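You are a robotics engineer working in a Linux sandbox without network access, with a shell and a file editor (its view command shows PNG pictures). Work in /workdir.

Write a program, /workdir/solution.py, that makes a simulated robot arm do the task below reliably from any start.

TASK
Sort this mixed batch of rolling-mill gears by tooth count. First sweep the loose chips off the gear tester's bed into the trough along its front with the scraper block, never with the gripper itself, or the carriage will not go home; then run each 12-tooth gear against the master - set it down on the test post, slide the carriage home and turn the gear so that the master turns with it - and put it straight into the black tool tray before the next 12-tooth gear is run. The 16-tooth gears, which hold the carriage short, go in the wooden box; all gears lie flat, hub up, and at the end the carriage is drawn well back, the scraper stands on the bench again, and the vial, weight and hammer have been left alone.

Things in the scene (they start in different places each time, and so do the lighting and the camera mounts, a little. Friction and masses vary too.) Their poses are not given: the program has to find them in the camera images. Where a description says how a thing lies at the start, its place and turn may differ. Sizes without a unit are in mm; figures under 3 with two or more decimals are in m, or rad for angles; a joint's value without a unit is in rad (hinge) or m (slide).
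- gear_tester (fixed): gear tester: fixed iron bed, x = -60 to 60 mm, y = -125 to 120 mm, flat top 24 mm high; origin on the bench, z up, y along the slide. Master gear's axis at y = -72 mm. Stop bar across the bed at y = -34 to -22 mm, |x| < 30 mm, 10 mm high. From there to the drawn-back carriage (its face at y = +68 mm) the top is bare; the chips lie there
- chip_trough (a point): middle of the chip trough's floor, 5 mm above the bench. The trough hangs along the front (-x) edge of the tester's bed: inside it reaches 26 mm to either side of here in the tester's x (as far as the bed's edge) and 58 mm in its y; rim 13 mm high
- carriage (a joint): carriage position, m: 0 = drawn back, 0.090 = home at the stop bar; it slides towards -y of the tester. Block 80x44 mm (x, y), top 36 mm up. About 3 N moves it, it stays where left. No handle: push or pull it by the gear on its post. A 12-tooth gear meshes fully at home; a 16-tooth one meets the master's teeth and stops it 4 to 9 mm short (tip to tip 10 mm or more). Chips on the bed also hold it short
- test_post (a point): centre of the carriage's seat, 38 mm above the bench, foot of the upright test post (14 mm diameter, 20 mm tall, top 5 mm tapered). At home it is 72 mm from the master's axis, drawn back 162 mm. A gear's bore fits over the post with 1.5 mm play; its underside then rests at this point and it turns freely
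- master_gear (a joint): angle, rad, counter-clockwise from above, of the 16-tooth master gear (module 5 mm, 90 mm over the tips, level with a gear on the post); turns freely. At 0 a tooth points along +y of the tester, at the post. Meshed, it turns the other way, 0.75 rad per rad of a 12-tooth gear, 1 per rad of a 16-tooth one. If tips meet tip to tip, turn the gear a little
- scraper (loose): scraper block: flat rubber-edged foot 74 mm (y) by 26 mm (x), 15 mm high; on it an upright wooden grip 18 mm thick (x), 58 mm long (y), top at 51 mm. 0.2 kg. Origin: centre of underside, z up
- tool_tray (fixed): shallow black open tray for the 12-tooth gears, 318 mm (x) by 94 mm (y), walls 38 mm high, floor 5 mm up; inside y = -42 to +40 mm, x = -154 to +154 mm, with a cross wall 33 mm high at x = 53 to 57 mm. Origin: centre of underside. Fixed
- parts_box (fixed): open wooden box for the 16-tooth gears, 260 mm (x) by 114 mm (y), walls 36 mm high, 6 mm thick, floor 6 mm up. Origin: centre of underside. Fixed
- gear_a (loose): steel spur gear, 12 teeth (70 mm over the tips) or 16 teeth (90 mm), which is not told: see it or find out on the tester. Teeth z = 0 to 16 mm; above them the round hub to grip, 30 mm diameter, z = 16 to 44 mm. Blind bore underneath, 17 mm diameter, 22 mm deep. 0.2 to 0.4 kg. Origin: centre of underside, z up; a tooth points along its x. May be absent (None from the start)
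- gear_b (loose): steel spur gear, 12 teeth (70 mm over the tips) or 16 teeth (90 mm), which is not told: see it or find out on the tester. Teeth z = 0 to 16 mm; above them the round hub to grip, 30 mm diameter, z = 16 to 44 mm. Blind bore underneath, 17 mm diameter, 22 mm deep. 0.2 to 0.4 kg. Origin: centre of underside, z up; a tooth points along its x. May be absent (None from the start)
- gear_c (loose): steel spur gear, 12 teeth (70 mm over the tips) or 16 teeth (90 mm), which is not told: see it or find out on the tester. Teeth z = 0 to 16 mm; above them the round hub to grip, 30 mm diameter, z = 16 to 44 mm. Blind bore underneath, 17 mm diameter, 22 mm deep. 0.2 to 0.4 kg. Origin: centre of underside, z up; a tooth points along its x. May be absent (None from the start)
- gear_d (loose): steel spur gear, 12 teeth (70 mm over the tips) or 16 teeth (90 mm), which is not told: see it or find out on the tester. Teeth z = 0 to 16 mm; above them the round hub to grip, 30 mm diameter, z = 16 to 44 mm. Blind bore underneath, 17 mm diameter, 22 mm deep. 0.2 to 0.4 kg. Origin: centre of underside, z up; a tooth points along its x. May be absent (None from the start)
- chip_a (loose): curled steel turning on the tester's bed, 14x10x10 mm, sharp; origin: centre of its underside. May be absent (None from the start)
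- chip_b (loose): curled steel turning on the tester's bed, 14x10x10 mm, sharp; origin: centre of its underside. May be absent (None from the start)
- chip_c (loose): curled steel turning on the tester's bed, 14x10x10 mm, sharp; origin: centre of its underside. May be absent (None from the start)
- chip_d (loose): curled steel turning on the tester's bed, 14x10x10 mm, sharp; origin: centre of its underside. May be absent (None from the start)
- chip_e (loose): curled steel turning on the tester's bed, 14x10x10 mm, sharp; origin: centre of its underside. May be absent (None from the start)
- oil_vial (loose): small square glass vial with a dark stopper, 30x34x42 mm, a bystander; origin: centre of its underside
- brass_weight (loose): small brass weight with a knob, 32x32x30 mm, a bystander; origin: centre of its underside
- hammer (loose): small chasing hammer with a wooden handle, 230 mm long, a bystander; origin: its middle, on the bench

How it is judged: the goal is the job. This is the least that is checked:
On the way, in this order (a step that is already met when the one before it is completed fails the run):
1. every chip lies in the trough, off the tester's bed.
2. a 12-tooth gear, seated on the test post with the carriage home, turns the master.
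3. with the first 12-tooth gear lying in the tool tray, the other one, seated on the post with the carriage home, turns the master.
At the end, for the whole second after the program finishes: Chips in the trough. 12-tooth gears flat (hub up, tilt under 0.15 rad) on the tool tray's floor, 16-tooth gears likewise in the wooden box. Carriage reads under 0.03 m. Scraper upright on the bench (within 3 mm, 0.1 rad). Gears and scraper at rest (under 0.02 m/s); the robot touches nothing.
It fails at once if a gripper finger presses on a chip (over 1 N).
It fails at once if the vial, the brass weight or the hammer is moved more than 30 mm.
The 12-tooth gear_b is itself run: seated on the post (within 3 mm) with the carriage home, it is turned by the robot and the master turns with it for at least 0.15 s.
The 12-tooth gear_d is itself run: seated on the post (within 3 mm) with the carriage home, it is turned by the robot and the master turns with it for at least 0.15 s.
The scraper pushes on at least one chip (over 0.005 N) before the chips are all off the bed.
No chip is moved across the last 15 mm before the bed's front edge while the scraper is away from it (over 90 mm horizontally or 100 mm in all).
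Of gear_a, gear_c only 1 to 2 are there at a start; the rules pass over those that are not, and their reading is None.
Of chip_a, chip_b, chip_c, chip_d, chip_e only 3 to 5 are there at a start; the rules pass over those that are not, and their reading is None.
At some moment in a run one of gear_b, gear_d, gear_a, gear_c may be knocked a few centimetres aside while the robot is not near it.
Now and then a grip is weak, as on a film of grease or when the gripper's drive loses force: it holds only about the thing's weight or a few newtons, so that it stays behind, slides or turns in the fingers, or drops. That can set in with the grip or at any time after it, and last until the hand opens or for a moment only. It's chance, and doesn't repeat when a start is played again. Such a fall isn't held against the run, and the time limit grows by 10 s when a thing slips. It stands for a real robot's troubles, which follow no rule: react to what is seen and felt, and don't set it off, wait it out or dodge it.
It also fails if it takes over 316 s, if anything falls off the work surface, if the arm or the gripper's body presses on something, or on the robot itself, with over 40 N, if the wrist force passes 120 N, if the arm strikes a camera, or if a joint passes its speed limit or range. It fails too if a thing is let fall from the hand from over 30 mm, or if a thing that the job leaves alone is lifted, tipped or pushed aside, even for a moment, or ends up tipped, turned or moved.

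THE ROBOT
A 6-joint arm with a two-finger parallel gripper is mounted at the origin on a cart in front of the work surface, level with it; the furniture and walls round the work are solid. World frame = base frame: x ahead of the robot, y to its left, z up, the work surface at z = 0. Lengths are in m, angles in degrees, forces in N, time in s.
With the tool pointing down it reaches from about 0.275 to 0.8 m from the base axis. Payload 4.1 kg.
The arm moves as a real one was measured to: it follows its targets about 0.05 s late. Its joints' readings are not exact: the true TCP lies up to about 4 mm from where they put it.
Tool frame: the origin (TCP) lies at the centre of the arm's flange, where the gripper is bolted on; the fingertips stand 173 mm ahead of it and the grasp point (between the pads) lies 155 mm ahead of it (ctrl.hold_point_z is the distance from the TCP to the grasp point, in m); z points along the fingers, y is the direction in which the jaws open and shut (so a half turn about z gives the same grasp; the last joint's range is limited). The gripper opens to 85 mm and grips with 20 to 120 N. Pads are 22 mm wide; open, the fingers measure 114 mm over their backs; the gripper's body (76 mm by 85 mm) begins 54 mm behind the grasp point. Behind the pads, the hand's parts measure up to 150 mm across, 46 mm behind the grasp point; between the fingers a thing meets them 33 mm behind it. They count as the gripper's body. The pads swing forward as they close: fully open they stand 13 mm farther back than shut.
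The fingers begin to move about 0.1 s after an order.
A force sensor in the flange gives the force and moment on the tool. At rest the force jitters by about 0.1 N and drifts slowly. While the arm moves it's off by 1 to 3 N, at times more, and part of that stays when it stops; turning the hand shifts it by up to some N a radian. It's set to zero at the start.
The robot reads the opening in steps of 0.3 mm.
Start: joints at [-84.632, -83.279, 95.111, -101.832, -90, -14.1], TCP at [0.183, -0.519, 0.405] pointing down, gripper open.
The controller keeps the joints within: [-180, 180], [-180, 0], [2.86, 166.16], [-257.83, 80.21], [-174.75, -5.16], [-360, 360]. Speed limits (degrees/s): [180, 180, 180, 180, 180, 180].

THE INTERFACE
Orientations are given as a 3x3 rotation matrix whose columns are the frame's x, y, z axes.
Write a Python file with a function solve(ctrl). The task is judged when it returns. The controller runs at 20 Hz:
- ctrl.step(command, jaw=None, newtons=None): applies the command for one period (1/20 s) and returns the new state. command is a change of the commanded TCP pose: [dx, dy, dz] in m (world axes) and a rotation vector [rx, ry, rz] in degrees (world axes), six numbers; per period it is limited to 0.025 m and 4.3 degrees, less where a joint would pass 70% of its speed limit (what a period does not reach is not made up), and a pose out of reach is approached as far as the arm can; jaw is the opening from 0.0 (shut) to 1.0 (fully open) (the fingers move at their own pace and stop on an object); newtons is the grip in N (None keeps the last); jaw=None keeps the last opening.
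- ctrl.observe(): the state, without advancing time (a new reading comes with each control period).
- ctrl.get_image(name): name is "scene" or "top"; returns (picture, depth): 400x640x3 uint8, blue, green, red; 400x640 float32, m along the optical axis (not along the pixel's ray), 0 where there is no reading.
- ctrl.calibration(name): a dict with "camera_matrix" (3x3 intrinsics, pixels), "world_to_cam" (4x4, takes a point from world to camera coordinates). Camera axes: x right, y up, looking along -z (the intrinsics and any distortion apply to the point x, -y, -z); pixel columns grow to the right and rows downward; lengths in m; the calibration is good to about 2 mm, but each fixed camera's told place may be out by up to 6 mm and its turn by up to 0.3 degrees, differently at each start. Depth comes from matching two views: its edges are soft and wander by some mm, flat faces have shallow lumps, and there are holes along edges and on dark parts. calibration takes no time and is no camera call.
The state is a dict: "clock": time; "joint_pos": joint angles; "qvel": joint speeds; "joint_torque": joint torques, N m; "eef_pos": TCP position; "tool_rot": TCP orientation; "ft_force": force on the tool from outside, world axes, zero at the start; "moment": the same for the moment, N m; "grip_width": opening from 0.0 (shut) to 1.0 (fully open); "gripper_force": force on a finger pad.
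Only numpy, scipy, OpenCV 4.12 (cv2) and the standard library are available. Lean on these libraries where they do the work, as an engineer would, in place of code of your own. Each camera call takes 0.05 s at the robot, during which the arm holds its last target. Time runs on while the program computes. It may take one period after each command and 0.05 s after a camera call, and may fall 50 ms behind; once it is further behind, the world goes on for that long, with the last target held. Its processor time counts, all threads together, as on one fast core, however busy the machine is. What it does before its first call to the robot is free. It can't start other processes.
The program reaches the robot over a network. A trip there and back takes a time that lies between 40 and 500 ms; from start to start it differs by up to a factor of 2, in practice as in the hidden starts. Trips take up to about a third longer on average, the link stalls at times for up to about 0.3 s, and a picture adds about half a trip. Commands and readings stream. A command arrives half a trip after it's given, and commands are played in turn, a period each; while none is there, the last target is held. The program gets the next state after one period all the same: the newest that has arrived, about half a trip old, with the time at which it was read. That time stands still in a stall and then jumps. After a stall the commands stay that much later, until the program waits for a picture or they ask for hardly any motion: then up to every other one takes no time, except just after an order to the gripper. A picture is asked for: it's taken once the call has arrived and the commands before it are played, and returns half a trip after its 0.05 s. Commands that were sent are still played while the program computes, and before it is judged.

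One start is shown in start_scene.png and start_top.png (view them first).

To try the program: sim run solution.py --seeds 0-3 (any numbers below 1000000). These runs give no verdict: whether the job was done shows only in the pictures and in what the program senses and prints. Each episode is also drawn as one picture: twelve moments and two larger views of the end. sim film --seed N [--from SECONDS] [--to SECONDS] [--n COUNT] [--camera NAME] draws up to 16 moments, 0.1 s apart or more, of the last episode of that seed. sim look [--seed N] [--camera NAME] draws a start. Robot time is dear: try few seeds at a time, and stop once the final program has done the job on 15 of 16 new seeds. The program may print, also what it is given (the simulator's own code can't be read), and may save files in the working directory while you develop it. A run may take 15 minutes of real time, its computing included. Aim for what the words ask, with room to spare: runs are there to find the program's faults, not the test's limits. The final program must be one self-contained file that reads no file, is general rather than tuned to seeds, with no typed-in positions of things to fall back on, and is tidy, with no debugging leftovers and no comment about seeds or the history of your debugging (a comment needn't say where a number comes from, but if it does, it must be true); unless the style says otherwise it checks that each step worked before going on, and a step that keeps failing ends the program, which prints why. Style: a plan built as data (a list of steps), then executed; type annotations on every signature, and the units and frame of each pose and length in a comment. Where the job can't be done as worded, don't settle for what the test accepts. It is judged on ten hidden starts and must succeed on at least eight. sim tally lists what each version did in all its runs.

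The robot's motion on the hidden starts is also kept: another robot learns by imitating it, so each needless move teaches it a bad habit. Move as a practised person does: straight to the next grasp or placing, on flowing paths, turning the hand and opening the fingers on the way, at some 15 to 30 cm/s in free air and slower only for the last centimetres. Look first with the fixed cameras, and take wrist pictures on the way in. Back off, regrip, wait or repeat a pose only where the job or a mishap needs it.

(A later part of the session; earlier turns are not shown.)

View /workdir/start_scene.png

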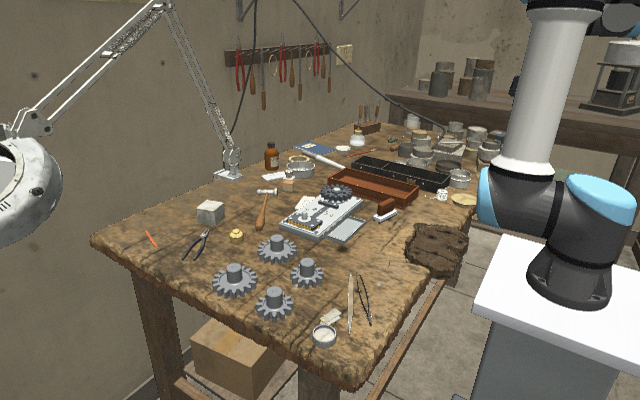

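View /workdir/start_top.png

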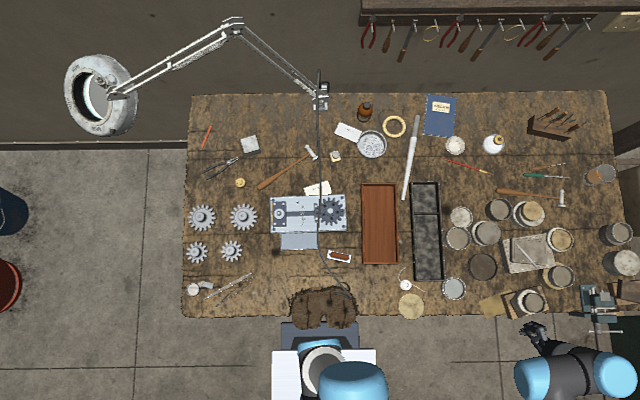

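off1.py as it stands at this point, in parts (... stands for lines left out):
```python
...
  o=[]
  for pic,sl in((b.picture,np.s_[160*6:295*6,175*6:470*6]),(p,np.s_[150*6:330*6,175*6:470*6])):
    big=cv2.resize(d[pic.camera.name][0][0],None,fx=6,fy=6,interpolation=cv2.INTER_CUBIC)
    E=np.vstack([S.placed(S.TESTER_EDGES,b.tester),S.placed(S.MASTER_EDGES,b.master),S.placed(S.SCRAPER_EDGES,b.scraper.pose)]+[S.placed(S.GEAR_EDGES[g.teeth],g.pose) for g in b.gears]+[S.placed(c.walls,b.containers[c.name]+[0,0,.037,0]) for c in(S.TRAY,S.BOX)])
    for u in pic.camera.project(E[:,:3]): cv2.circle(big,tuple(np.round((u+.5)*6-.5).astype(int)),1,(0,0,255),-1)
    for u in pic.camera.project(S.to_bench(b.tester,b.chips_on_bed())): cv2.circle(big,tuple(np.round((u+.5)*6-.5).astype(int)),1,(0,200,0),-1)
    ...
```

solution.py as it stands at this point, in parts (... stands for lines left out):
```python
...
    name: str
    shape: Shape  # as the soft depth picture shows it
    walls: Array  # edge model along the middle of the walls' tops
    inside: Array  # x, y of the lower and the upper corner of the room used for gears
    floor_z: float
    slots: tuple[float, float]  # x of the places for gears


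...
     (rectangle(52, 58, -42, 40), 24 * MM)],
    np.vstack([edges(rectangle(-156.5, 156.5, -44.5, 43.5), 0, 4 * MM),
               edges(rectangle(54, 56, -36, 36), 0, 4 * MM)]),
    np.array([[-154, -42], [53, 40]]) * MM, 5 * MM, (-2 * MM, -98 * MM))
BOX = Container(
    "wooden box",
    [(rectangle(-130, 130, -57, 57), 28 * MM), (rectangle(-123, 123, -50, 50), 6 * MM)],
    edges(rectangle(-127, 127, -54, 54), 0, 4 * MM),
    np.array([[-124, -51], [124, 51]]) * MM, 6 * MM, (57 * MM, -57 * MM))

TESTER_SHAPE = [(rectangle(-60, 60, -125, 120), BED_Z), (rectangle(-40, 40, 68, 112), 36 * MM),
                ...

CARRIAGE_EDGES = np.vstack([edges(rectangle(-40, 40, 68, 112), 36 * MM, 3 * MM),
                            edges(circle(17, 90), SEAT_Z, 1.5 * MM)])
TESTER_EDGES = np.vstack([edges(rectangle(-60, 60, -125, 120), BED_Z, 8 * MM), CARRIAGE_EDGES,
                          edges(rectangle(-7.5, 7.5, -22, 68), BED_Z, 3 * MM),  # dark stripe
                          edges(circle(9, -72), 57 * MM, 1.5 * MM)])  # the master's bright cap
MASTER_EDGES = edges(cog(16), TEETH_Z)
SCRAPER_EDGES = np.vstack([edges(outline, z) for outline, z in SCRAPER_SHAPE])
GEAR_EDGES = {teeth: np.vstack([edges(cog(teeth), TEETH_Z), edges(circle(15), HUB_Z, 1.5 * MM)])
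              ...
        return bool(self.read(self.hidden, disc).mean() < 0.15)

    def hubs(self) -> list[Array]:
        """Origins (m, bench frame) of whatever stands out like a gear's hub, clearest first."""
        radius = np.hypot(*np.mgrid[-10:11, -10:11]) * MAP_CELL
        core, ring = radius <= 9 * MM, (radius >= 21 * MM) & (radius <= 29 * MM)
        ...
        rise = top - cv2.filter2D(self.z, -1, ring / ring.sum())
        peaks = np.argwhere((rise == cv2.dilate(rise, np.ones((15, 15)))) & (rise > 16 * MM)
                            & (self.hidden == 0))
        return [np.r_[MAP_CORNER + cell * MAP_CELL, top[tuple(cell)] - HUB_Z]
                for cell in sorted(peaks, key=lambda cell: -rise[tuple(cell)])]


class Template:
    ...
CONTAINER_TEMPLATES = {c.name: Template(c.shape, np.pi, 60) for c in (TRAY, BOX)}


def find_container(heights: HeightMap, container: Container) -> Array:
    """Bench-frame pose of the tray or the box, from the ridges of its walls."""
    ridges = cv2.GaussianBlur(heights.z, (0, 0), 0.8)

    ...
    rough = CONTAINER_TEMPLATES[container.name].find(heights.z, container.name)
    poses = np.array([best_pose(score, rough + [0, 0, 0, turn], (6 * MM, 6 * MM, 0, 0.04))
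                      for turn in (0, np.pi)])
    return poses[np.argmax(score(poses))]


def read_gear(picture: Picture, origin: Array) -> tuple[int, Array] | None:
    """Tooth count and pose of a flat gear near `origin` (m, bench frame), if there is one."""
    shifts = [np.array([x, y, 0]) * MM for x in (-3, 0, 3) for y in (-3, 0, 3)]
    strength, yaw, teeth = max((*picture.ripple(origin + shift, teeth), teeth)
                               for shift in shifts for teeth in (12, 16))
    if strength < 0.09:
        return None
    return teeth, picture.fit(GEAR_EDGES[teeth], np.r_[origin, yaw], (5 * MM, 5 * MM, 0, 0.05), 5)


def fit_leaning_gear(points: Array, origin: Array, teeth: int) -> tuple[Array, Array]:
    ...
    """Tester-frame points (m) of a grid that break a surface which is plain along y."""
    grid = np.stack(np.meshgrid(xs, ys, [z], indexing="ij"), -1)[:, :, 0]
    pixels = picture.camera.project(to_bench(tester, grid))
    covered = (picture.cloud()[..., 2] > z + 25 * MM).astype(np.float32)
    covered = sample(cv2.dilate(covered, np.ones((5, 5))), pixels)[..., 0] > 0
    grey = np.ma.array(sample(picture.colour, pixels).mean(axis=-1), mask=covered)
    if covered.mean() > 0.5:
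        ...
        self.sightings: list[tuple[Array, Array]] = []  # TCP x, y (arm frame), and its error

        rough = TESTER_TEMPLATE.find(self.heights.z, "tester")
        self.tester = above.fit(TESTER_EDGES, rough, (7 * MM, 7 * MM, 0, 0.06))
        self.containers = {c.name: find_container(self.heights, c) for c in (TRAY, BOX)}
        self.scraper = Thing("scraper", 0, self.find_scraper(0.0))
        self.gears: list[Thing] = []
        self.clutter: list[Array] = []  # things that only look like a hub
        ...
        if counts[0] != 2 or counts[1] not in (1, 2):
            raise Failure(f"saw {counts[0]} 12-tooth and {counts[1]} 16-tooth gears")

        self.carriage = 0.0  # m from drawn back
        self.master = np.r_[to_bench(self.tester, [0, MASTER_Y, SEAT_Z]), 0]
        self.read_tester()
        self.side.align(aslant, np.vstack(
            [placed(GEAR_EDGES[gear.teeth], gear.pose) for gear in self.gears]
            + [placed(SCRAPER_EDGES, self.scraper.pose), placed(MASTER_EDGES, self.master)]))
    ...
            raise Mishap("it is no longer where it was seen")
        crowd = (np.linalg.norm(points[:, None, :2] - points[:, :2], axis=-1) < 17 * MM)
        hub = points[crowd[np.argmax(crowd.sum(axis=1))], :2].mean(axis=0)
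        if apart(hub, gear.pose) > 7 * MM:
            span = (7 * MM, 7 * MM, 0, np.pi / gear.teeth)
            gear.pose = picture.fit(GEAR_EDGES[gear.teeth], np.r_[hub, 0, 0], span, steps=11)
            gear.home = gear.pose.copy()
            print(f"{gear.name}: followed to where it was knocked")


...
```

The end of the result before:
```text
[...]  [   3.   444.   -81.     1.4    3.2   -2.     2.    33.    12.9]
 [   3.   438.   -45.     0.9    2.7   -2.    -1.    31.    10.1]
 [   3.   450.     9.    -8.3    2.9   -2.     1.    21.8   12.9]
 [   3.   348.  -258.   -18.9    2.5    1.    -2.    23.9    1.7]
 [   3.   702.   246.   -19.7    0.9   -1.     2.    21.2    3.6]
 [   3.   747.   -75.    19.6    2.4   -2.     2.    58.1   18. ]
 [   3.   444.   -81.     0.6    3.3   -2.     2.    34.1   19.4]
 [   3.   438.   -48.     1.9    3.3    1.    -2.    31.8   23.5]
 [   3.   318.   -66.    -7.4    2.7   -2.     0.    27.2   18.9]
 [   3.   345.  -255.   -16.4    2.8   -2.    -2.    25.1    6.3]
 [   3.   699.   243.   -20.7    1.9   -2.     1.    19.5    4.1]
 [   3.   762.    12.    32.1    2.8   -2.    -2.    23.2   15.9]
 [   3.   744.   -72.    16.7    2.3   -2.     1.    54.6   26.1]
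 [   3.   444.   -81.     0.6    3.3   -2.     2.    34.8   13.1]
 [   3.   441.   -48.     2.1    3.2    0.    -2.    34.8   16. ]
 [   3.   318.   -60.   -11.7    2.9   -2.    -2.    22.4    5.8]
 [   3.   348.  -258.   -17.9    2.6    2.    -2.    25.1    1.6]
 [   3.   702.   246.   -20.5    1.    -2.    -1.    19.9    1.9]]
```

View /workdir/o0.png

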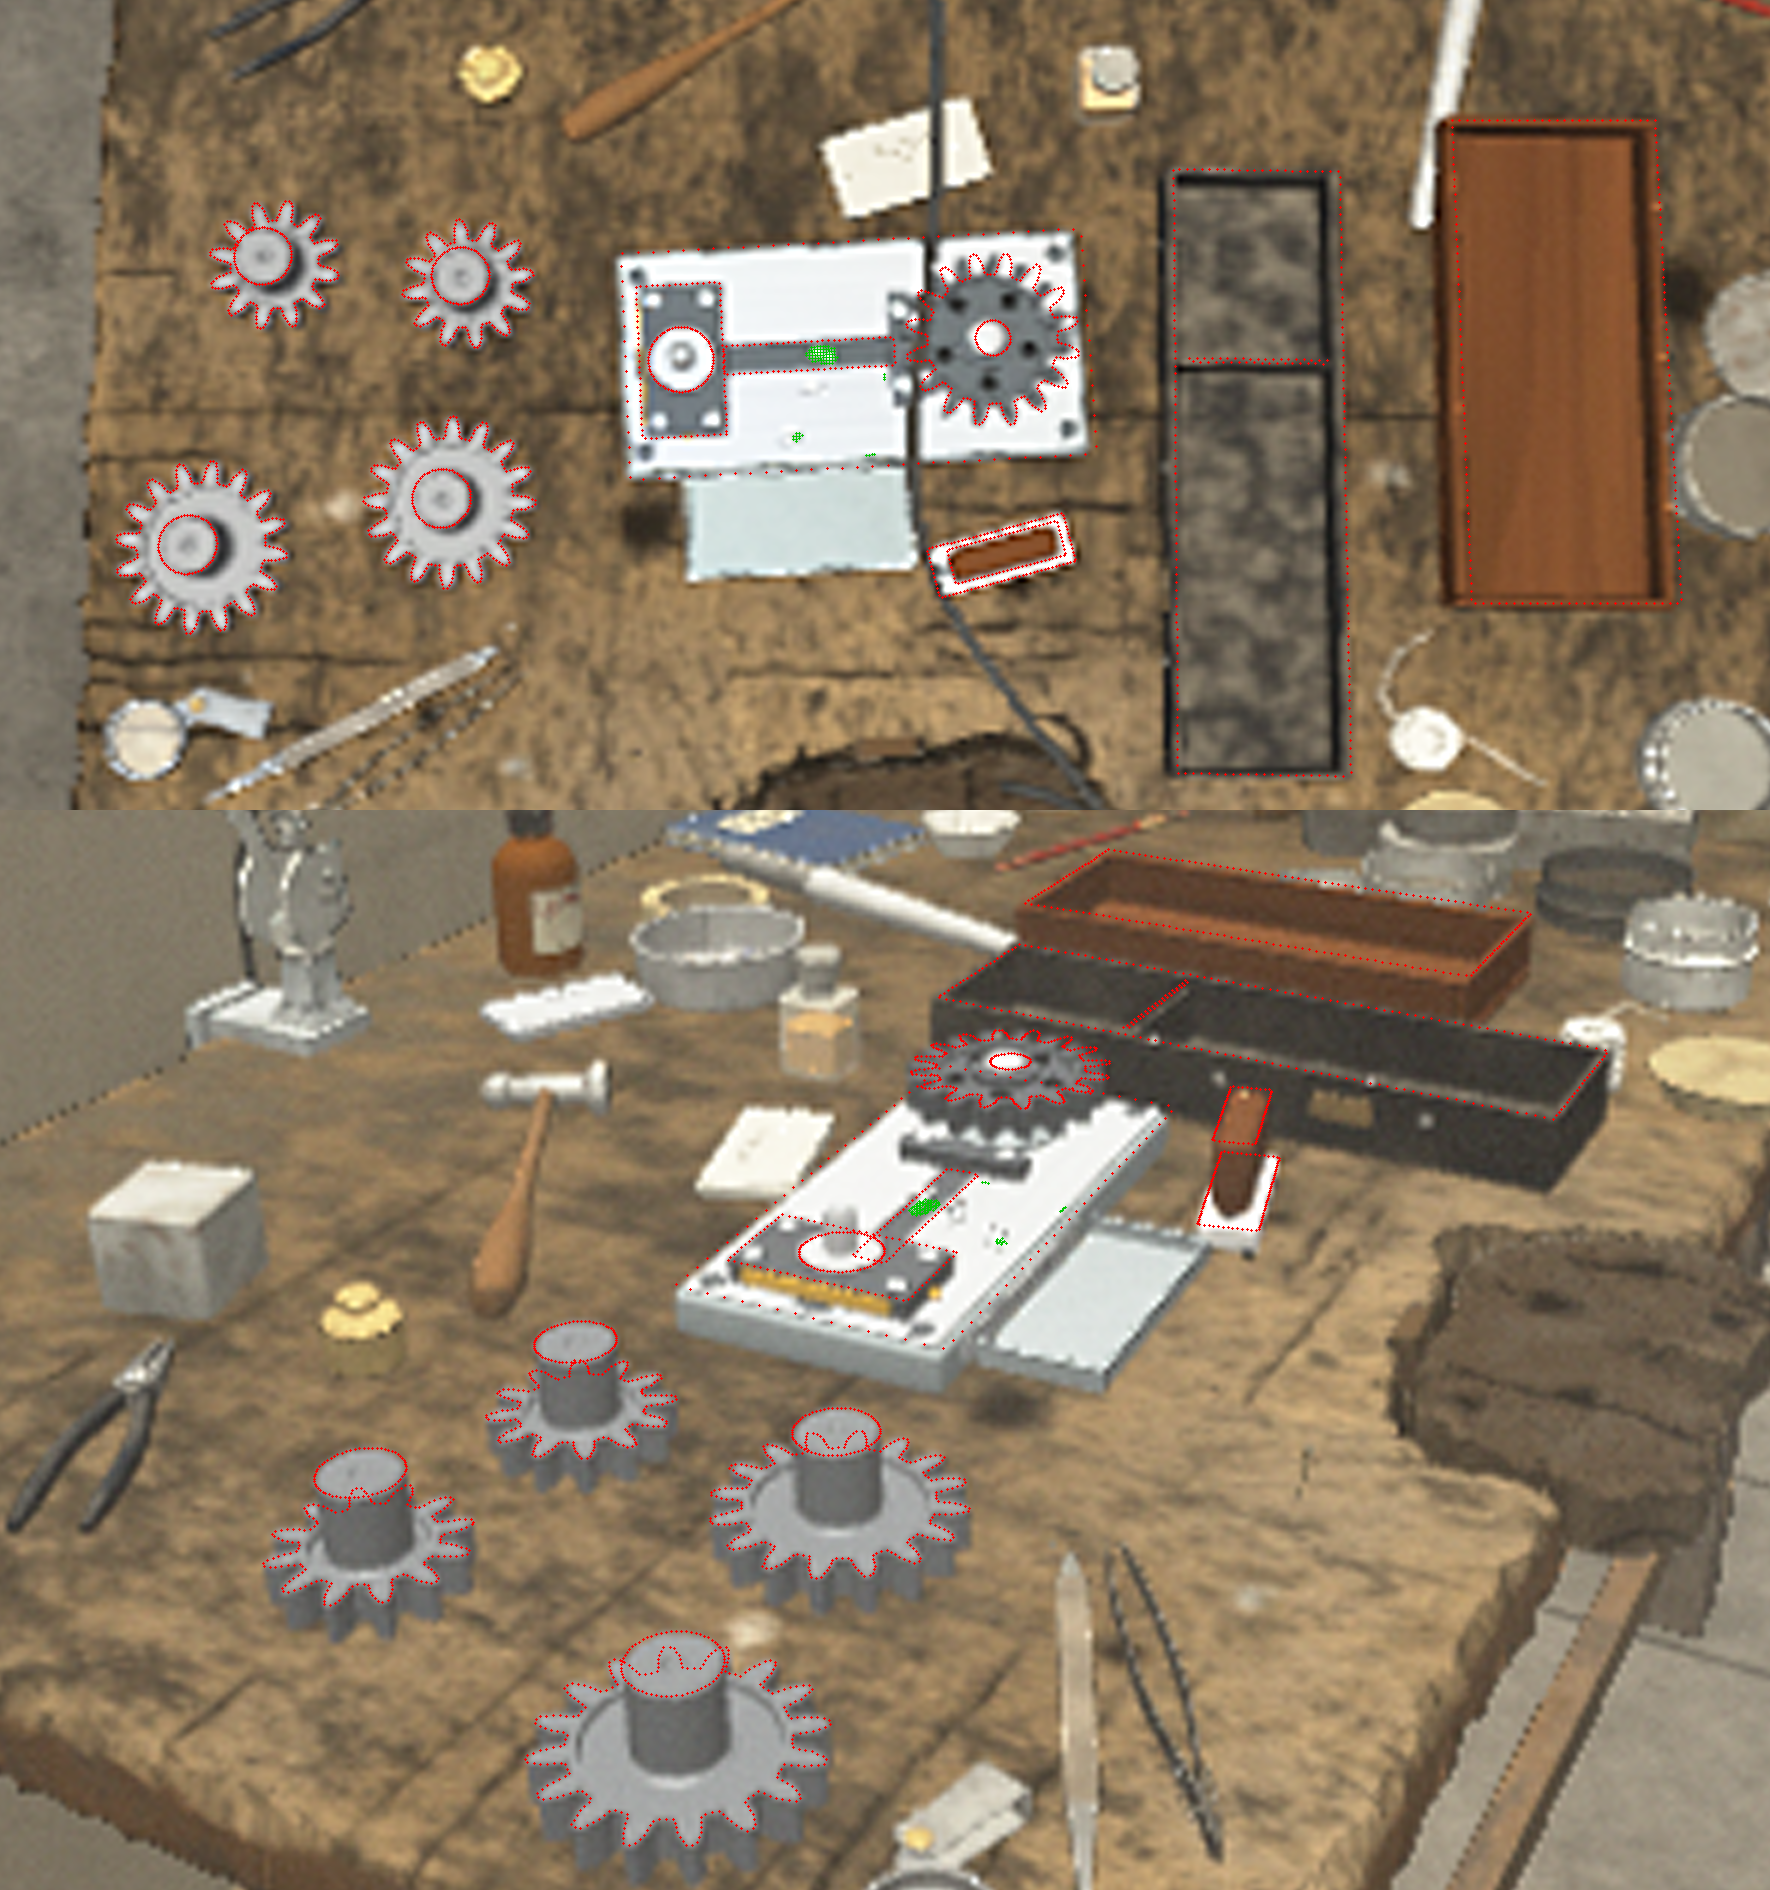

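```bash
cd /workdir; cat > ed.py <<'E'
def sub(*pairs,f='solution.py'):
    s=open(f).read()
    for a,b in zip(pairs[::2],pairs[1::2]):
        assert s.count(a)==1,(s.count(a),a)
        s=s.replace(a,b)
    open(f,'w').write(s)
E
cat > p.py <<'E'
from ed import sub
sub('''TESTER_EDGES = np.vstack([edges(rectangle(-60, 60, -125, 120), BED_Z, 8 * MM), CARRIAGE_EDGES,
                          edges(rectangle(-7.5, 7.5, -22, 68), BED_Z, 3 * MM),  # dark stripe
                          edges(circle(9, -72), 57 * MM, 1.5 * MM)])  # the master's bright cap
''','''BED_EDGES = np.vstack([edges(rectangle(-59, 59, -124, 119), BED_Z, 6 * MM),  # inside the chamfer
                       edges(rectangle(-7.5, 7.5, -60, 100), BED_Z, 4 * MM),  # the dark stripe
                       edges(circle(9, -72), 57 * MM, 1.5 * MM)])  # the master's bright cap
''',
'''        self.tester = above.fit(TESTER_EDGES, rough, (7 * MM, 7 * MM, 0, 0.06))
        self.containers = {c.name: find_container(self.heights, c) for c in (TRAY, BOX)}
''','''        self.tester = above.fit(BED_EDGES, rough, (7 * MM, 7 * MM, 0, 0.06))
        self.carriage = 0.0  # m from drawn back
        self.master = np.r_[to_bench(self.tester, [0, MASTER_Y, SEAT_Z]), 0]
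        self.read_tester()
        whole = np.vstack([
            BED_EDGES, placed(CARRIAGE_EDGES, np.array([0, -self.carriage, 0, 0])),
            placed(MASTER_EDGES, np.array([0, MASTER_Y, SEAT_Z, self.master[3] - self.tester[3]]))])
        self.tester = above.fit(whole, self.tester, (1.5 * MM, 1.5 * MM, 0, 0.01), steps=5)
        self.master[:3] = to_bench(self.tester, [0, MASTER_Y, SEAT_Z])
        self.read_tester()

        self.containers = {c.name: find_container(above, self.heights, c) for c in (TRAY, BOX)}
''',
'''        self.carriage = 0.0  # m from drawn back
        self.master = np.r_[to_bench(self.tester, [0, MASTER_Y, SEAT_Z]), 0]
        self.read_tester()
        self.side.align''','''        self.side.align''',
'''def find_container(heights: HeightMap, container: Container) -> Array:
    """Bench-frame pose of the tray or the box, from the ridges of its walls."""''','''def find_container(picture: Picture, heights: HeightMap, container: Container) -> Array:
    """Bench-frame pose of the tray or the box: by its walls' ridges, then by their shaded faces."""''',
'''    return poses[np.argmax(score(poses))]
''','''    pose = poses[np.argmax(score(poses))]
    eye = to_local(pose, picture.camera.origin)
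    model = []
    for outline, foot_z, outward in ((container.shape[0][0], 0.0, 1),
                                     (container.hollow, container.floor_z, -1)):
        foot = edges(outline, foot_z, 5 * MM)
        facing = outward * np.cross(eye - foot[:, :3], foot[:, 3:])[:, 2] > 0
        model += [foot[facing], edges(outline, container.wall_z, 5 * MM)[facing]]
    print('   c',(picture.fit(np.vstack(model), pose, (2 * MM, 2 * MM, 0, 0.015), steps=5)-pose)*[1e3,1e3,0,57.3])
    return picture.fit(np.vstack(model), pose, (2 * MM, 2 * MM, 0, 0.015), steps=5)
''',
'''    inside: Array  # x, y of the lower and the upper corner of the room used for gears
    floor_z: float
''','''    hollow: Array  # outline of the walls' inner faces
    inside: Array  # x, y of the lower and the upper corner of the room used for gears
    floor_z: float
    wall_z: float
''',
'''    np.array([[-154, -42], [53, 40]]) * MM, 5 * MM, (-2''','''    rectangle(-154, 154, -42, 40), np.array([[-154, -42], [53, 40]]) * MM,
    5 * MM, 38 * MM, (-2''',
'''    np.array([[-124, -51], [124, 51]]) * MM, 6 * MM, (57''','''    rectangle(-124, 124, -51, 51), np.array([[-124, -51], [124, 51]]) * MM,
    6 * MM, 36 * MM, (57''',
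'''for x in (-3, 0, 3) for y in (-3, 0, 3)]
    strength, yaw, teeth = max((*picture.ripple(origin + shift, teeth), teeth)
                               for shift in shifts for teeth in (12, 16))
    if strength < 0.09:
        return None
    return teeth, picture.fit(GEAR_EDGES[teeth], np.r_[origin, yaw], (5 * MM, 5 * MM, 0, 0.05), 5)
''','''for x in range(-6, 7, 3) for y in range(-6, 7, 3)]
    (strength, yaw), teeth, shift = max(
        ((picture.ripple(origin + shift, teeth), teeth, shift)
         for shift in shifts for teeth in (12, 16)), key=lambda trial: trial[0])
    if strength < 0.085:
        return None
    pose = np.r_[origin + shift, yaw]
    return teeth, picture.fit(GEAR_EDGES[teeth], pose, (3 * MM, 3 * MM, 0, 0.05), steps=5)
''',
'''        return [np.r_[MAP_CORNER + cell * MAP_CELL, top[tuple(cell)] - HUB_Z]
                for cell in sorted(peaks, key=lambda cell: -rise[tuple(cell)])]
''','''        origins = [np.r_[MAP_CORNER + cell * MAP_CELL, top[tuple(cell)] - HUB_Z] for cell in peaks]
        return [origin for origin in origins  # a wall, unlike a hub, does not fall off all round
                if np.percentile(self.read(self.z, circle(8) + origin[:2]), 15) - 6 * MM
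                > np.percentile(self.read(self.z, circle(24) + origin[:2]), 85)]
''',"like a gear's hub, clearest first.","like a gear's hub.",
'''    covered = (picture.cloud()[..., 2] > z + 25 * MM).astype(np.float32)
''','''    heights = picture.cloud()[..., 2]
    covered = (heights > z + 25 * MM) | ndimage.binary_opening(np.isnan(heights), np.ones((2, 2)))
    covered = covered.astype(np.float32)
''',
'''        if apart(hub, gear.pose) > 7 * MM:
            span = (7 * MM, 7 * MM, 0, np.pi / gear.teeth)
            gear.pose = picture.fit(GEAR_EDGES[gear.teeth], np.r_[hub, 0, 0], span, steps=11)
            gear.home = gear.pose.copy()
''','''        hub += 4 * MM * (hub - self.side.origin[:2]) / apart(hub, self.side.origin)  # near side seen
        model = GEAR_EDGES[gear.teeth][::2]
        seen = picture.fit(model, np.r_[hub, 0, gear.pose[3]],
                           (6 * MM, 6 * MM, 0, np.pi / gear.teeth), steps=9)
        if apart(seen, gear.pose) > 4 * MM:
            gear.pose, gear.home = seen, seen.copy()
''')
E
python3 p.py; sed -i 's/S.placed(S.TESTER_EDGES,b.tester)/S.placed(S.BED_EDGES,b.tester),S.placed(S.CARRIAGE_EDGES,b.tester+np.r_[b.slide*b.carriage,0])/' off1.py; python3 off1.py
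```

View /workdir/o0.png

```text
   c [-1.6  1.9  0.  -0.2]
   c [ 0.   2.5  0.  -1.3]
   c [-1.9  2.1  0.  -0.2]
   c [ 0.1  2.4  0.  -1.2]
0 0.54 [546.9  43.1   0.    3.2] car 0.0045000000000000005 m -5.0 [array([ 485.3, -169.9,    0. ,   -1. ]), array([ 544. , -330.5,    0. ,   -1.3])] [441.7 -39.    0.   14.9] [16, 16, 12, 12] 6 86 0
    rep [-0.1  0.2  0.   0.1] [array([0.3, 0. , 0. , 0.1]), array([-0.1,  0.1,  0. , -0. ])] [-0.6  0.1 -0.6] [0.19, 0.19, 0.18, 0.17] 0.03
    side [array([ 0. , -0.2, -0. ]), array([-0.2, -0.3, -0.2]), array([ 0. , -0.1, -0.5]), array([0.3, 0.2, 0.5])] master -0.2 [ 1.5 -1.   0.  -0.5]
   c [-2.9  2.2  0.   0.1]
   c [-0.8  1.7  0.   0.3]
   c [-1.2  2.4  0.   0.2]
   c [-2.   1.7  0.   0.4]
1 0.53 [576.4  32.7   0.   -2.6] car 0.0025 m -2.1 [array([ 542.4, -318.3,    0. ,    1.3]), array([ 534.4, -190.1,    0. ,  358.7])] [443.3 -53.2   0.  167.9] [12, 16, 16, 12] 9 153 0
    rep [ 0.   0.2  0.  -0. ] [array([ 0.1,  0.3,  0. , -0.1]), array([  0.1,   0.2,   0. , 180. ])] [-0.1 -0.1  0.1] [0.14, 0.16, 0.14, 0.17] 0.02
    side [array([ 0.3, -0.8, -0.1]), array([0. , 0. , 0.4]), array([ 0. , -0.7, -0.5]), array([-0.5,  0.7, -0.3])] master 0.0 [1.  2.1 0.  0. ]
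   c [-1.1  3.   0.   0.3]
   c [-0.7  1.9  0.  -0. ]
   c [-0.2  3.1  0.  -0.3]
   c [-1.1  1.8  0.   0.1]
2 0.47 [554.9  48.7   0.    1. ] car 0.0035 m 6.0 [array([ 532.9, -324.2,    0. ,    2. ]), array([ 548.8, -184.4,    0. ,  358.3])] [428.1 -62.6   0.   21.1] [12, 16, 12, 16] 7 115 0
    rep [ 0.  -0.3  0.   0. ] [array([-0.2, -0.1,  0. ,  0. ]), array([-0.1, -0.2,  0. ,  0. ])] [0.3 0.6 0.1] [0.21, 0.19, 0.17, 0.17] 0.02
    side [array([ 0.5, -0.3,  0.2]), array([0. , 0.1, 0.2]), array([ 0.2, -0.2,  0.1]), array([-0.5,  0.4, -0.2])] master 0.1 [ 0.2  0.6  0.  -0.2]
   c [-2.6  2.5  0.   0. ]
   c [-1.4  1.5  0.  -0.7]
   c [-3.1  2.5  0.   0.1]
   c [-1.5  2.   0.  -0.7]
3 0.41 [553.1  49.7   0.  355.2] car 0.0025 m 10.7 [array([ 523.4, -324.5,    0. ,    0.8]), array([ 534.1, -181.3,    0. ,  357.9])] [441.4 -59.1   0.    8.2] [16, 12, 16, 12] 6 171 0
    rep [ 1.8  0.   0.  -0. ] [array([ 1.2, -0.1,  0. ,  0.1]), array([  1.9,  -0. ,   0. , 360. ])] [2.3 0.1 0.2] [0.2, 0.19, 0.16, 0.17] 0.03
    side [array([-0.2, -0.5,  0.1]), array([ 0.2, -0.1,  0.4]), array([ 0. , -0.2, -0.1]), array([0. , 0.4, 0.6])] master 0.0 [ 1.1  0.   0.  -0. ]
   c [-1.6  2.8  0.  -0.1]
   c [-2.1  2.   0.  -0.4]
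   c [-1.3  1.5  0.  -0.3]
   c [-1.7  2.5  0.  -0.4]
4 0.42 [559.2  56.7   0.    0.8] car 0.002 m -8.0 [array([ 535.4, -170.5,    0. ,   -1. ]), array([ 514.9, -316. ,    0. ,   -0.4])] [430.1 -50.4   0.   91.4] [12, 16, 12] 9 96 0
    rep [-0.3 -0.6  0.   0. ] [array([-0.3, -0.5,  0. ,  0. ]), array([-0.4, -0.5,  0. ,  0. ])] [-0.7 -1.3  0.4] [0.21, 0.21, 0.19] 0.03
    side [array([ 0.2, -0.5, -0.5]), array([-0.2, -0.3, -0.1]), array([ 0.3, -0.4, -0.3])] master 0.0 [0.5 1.2 0.  0.2]
   c [-1.1  3.1  0.   0.2]
   c [-1.5  1.2  0.  -0. ]
   c [-1.8  3.1  0.   0. ]
   c [-1.4  1.9  0.   0.8]
5 0.37 [583.2  47.8   0.  354.4] car 0.0025 m 8.0 [array([ 508.6, -321.3,    0. ,    0.2]), array([ 576.1, -171.5,    0. ,    0.9])] [450.9 -22.1   0.   43.3] [12, 16, 12] 6 139 0
    rep [-0.4  0.8  0.  -0.1] [array([-0.7,  0.5,  0. , -0. ]), array([-0.6,  0.6,  0. ,  0.1])] [-1.1  0.3 -0.2] [0.2, 0.19, 0.19] 0.02
    side [array([0.2, 0. , 0.2]), array([ 0. , -0.2, -0.1]), array([ 0. , -0.2,  0. ])] master 0.0 [ 0.3 -0.5  0.   0.1]
   c [-0.9  2.6  0.  -0.8]
   c [-1.3  2.1  0.   0.5]
   c [-2.3  2.6  0.  -0.7]
   c [-2.1  3.1  0.  -0.3]
6 0.39 [551.4  39.9   0.    5.5] car 0.003 m -1.8 [array([ 503.6, -327.7,    0. ,    1.7]), array([ 562.9, -188.6,    0. ,   -0.4])] [430.1 -80.6   0.  116.8] [12, 16, 12] 7 184 0
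    rep [ 0.3  0.   0.  -0. ] [array([ 0.3,  0.2,  0. , -0.2]), array([   0.1,    0.2,    0. , -180.1])] [ 0.4  0.3 -0.3] [0.19, 0.2, 0.18] 0.03
    side [array([ 0.2, -0.5,  0. ]), array([-0.3, -0.3, -0.4]), array([-0.2, -0.3, -0.4])] master 0.0 [0.5 0.6 0.  0. ]
   c [-0.1  2.7  0.   0. ]
   c [-0.3  2.   0.  -0.1]
   c [-0.2  3.1  0.  -0.5]
   c [-0.9  2.   0.  -0.3]
7 0.43 [576.1  45.2   0.   -2.3] car 0.004 m 7.4 [array([ 546.9, -324.2,    0. ,   -0.5]), array([ 528.5, -191. ,    0. ,    1. ])] [421.7 -62.1   0.   97.8] [16, 16, 12, 12] 7 124 0
    rep [ 0.3  0.6  0.  -0. ] [array([ 0.6,  0.9,  0. , -0.1]), array([   0.4,    0.8,    0. , -180.1])] [ 0.6  1.  -0.1] [0.22, 0.21, 0.2, 0.21] 0.05
    side [array([0.1, 0.2, 0.1]), array([ 0. , -0.5,  0.2]), array([ 0. , -0.5, -0.1]), array([0.3, 0. , 0.1])] master 0.3 [0.  1.8 0.  0.4]
   c [-3.1  2.4  0.  -0.4]
   c [ 0.8  2.   0.  -1.3]
   c [-3.1  2.4  0.  -0.5]
   c [ 0.4  2.4  0.  -0.3]
8 0.39 [570.   42.4   0.    4. ] car 0.0025 m 5.3 [array([ 551.6, -192.9,    0. ,   -2. ]), array([ 533. , -328. ,    0. ,  178.7])] [444.9 -72.7   0.   23.3] [12, 16, 12] 10 125 0
    rep [-0.2 -0.1  0.   0.1] [array([ 0., -0.,  0.,  0.]), array([-0.1,  0.1,  0. ,  0.4])] [-0.3 -0.1 -0.1] [0.21, 0.18, 0.18] 0.04
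    side [array([-0.1,  0.3,  0. ]), array([ 0.3, -0.6,  0.1]), array([-0.5,  0.6,  0.1])] master -0.0 [-0.2  2.2  0.   0.5]
   c [-1.4  3.1  0.  -0.1]
   c [ 0.5  1.2  0.  -0.2]
   c [-0.3  3.1  0.   0.1]
   c [-0.3  1.1  0.   0.1]
9 0.46 [531.9  57.    0.    2.3] car 0.004 m -9.4 [array([ 505.4, -329.1,    0. ,  358. ]), array([ 533.8, -188.3,    0. ,  180.1])] [433.9 -57.4   0.    6.5] [16, 12, 12, 16] 8 97 0
    rep [ 1.  -0.4  0.   0. ] [array([  0.9,  -0.7,   0. , 360. ]), array([ 1.1, -0.5,  0. ,  0. ])] [ 0.9 -0.4 -0.1] [0.2, 0.19, 0.21, 0.2] 0.02
    side [array([ 0.2, -0.2,  0.1]), array([ 0.3, -0.5, -0.1]), array([0. , 0.2, 0. ]), array([-0.3,  0.3,  0. ])] master 0.5 [0.  1.8 0.  0.5]
   c [-1.   2.6  0.  -0.5]
   c [ 0.3  1.9  0.  -0.4]
   c [-0.7  2.4  0.  -0.6]
   c [ 0.8  2.   0.  -0.5]
10 0.41 [549.8  46.9   0.   -0.1] car 0.0015 m -2.9 [array([ 524.3, -327.8,    0. ,    1. ]), array([ 566.3, -187.1,    0. ,  179.6])] [426.6 -86.6   0.  140. ] [16, 16, 12, 12] 7 86 0
    rep [-0.6 -0.1  0.   0.1] [array([-0.5, -0.2,  0. , -0.1]), array([ -0.5,  -0.1,   0. , 180. ])] [ 0.1 -0.2  0.4] [0.14, 0.14, 0.13, 0.14] 0.03
    side [array([ 0.5, -0.4, -0.4]), array([-0.3,  0.5, -0.1]), array([-0.3, -0.6, -0.4]), array([-1.1,  0.5, -0.2])] master 0.4 [-1.3  2.3  0.   0.6]
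   c [0.4 2.9 0.  0.4]
   c [-2.4  2.7  0.  -0.5]
   c [-1.1  2.   0.   0.3]
   c [-2.2  3.1  0.  -0.7]
11 0.41 [557.2  43.6   0.  355.9] car 0.005 m 5.5 [array([ 489.9, -174.6,    0. ,    0.4]), array([ 513.9, -329.2,    0. ,  358. ])] [431.1 -52.3   0.    8.6] [16, 16, 12, 12] 8 110 0
    rep [-0.5 -1.1  0.  -0. ] [array([-0.5, -1.1,  0. ,  0.1]), array([ -0.4,  -0.9,   0. , 180.1])] [-0.4 -0.6 -0.5] [0.15, 0.16, 0.16, 0.15] 0.04
    side [array([ 0. , -0.1,  0.2]), array([ 0.2, -0. ,  0.2]), array([0. , 0.5, 0.7]), array([0.2, 0.2, 0.4])] master -0.3 [ 1.8 -1.3  0.   0. ]
   c [-1.3  1.3  0.   0. ]
   c [-1.5  2.   0.   0.2]
   c [-1.1  1.6  0.   0. ]
   c [-1.5  2.1  0.  -0.2]
12 0.41 [567.   43.7   0.   -2.1] car 0.0015 m 11.5 [array([ 535.7, -319.7,    0. ,    1. ]), array([ 591.3, -175. ,    0. ,  182.1])] [433.1 -58.9   0.    9.2] [16, 12, 12, 16] 6 183 0
    rep [0.8 0.3 0.  0.1] [array([0.8, 0.2, 0. , 0.1]), array([0.9, 0.1, 0. , 0. ])] [ 1.   0.2 -0.1] [0.2, 0.2, 0.2, 0.19] 0.02
    side [array([ 0.2, -0.2,  0. ]), array([ 0. , -0.3, -0.2]), array([-0.2,  0.5,  0.6]), array([-0.1, -0.3, -0.3])] master -0.2 [0.2 2.1 0.  0. ]
   c [-0.6  2.2  0.  -0.2]
   c [-0.6  1.6  0.  -0.8]
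   c [-1.6  1.5  0.  -0.3]
   c [-2.6  1.5  0.  -0.8]
13 0.39 [575.6  53.1   0.  355.1] car 0.0045000000000000005 m -10.7 [array([ 513.1, -165. ,    0. ,   -1.6]), array([ 528.4, -325.4,    0. ,   -0.8])] [445.3 -34.3   0.    4.9] [16, 12, 12] 6 191 0
    rep [-1.3  0.1  0.   0. ] [array([-1.2, -0.1,  0. ,  0. ]), array([  -1.,    0.,    0., -180.])] [-1.1  0.   0.1] [0.17, 0.18, 0.16] 0.01
    side [array([ 0. , -0.2, -0.1]), array([ 0.2, -0.2, -0.1]), array([0.3, 0. , 0.4])] master 0.1 [1.6 0.4 0.  0.3]
   c [-2.3  2.1  0.   0.2]
   c [-0.2  3.1  0.  -0. ]
   c [-2.   2.   0.   0.3]
   c [-0.5  2.6  0.  -0.8]
14 0.36 [552.9  54.3   0.    1.6] car 0.003 m 1.8 [array([ 528.9, -173.4,    0. ,    1.4]), array([ 510.8, -311.8,    0. ,   -0. ])] [423.8 -17.3   0.   49.9] [16, 12, 12] 5 148 0
    rep [-0.2  0.3  0.  -0.1] [array([-0.3,  0.3,  0. , -0. ]), array([  -0.4,   -0.9,    0. , -180. ])] [ 0.3  0.5 -0.1] [0.14, 0.17, 0.14] 0.02
    side [array([0. , 0. , 0.1]), array([-0.2, -0.3,  0.1]), array([ 0.3, -0. , -0.2])] master 0.3 [ 1.1 -1.   0.   0.2]
   c [-2.2  3.1  0.   0.4]
   c [-0.8  1.6  0.  -0.4]
   c [-1.5  3.1  0.   0.8]
   c [-1.6  2.3  0.  -0.4]
15 0.40 [588.6  55.8   0.    0.8] car 0.002 m 8.1 [array([ 549.8, -329.1,    0. ,    2. ]), array([ 552.5, -183.3,    0. ,    1.8])] [465.9 -17.6   0.   99.6] [12, 16, 16, 12] 5 100 0
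    rep [ 0.3 -0.2  0.   0. ] [array([ 0.2, -0.6,  0. , -0.1]), array([ 0.4, -0.4,  0. ,  0. ])] [ 0.1 -0.6 -0.1] [0.21, 0.18, 0.18, 0.19] 0.01
    side [array([-0.3, -0.5,  0.2]), array([-0.2, -0.3, -0.1]), array([ 0.3, -0.2,  0.1]), array([0.3, 0. , 0.6])] master 0.7 [0.3 0.  0.  0.9]
```

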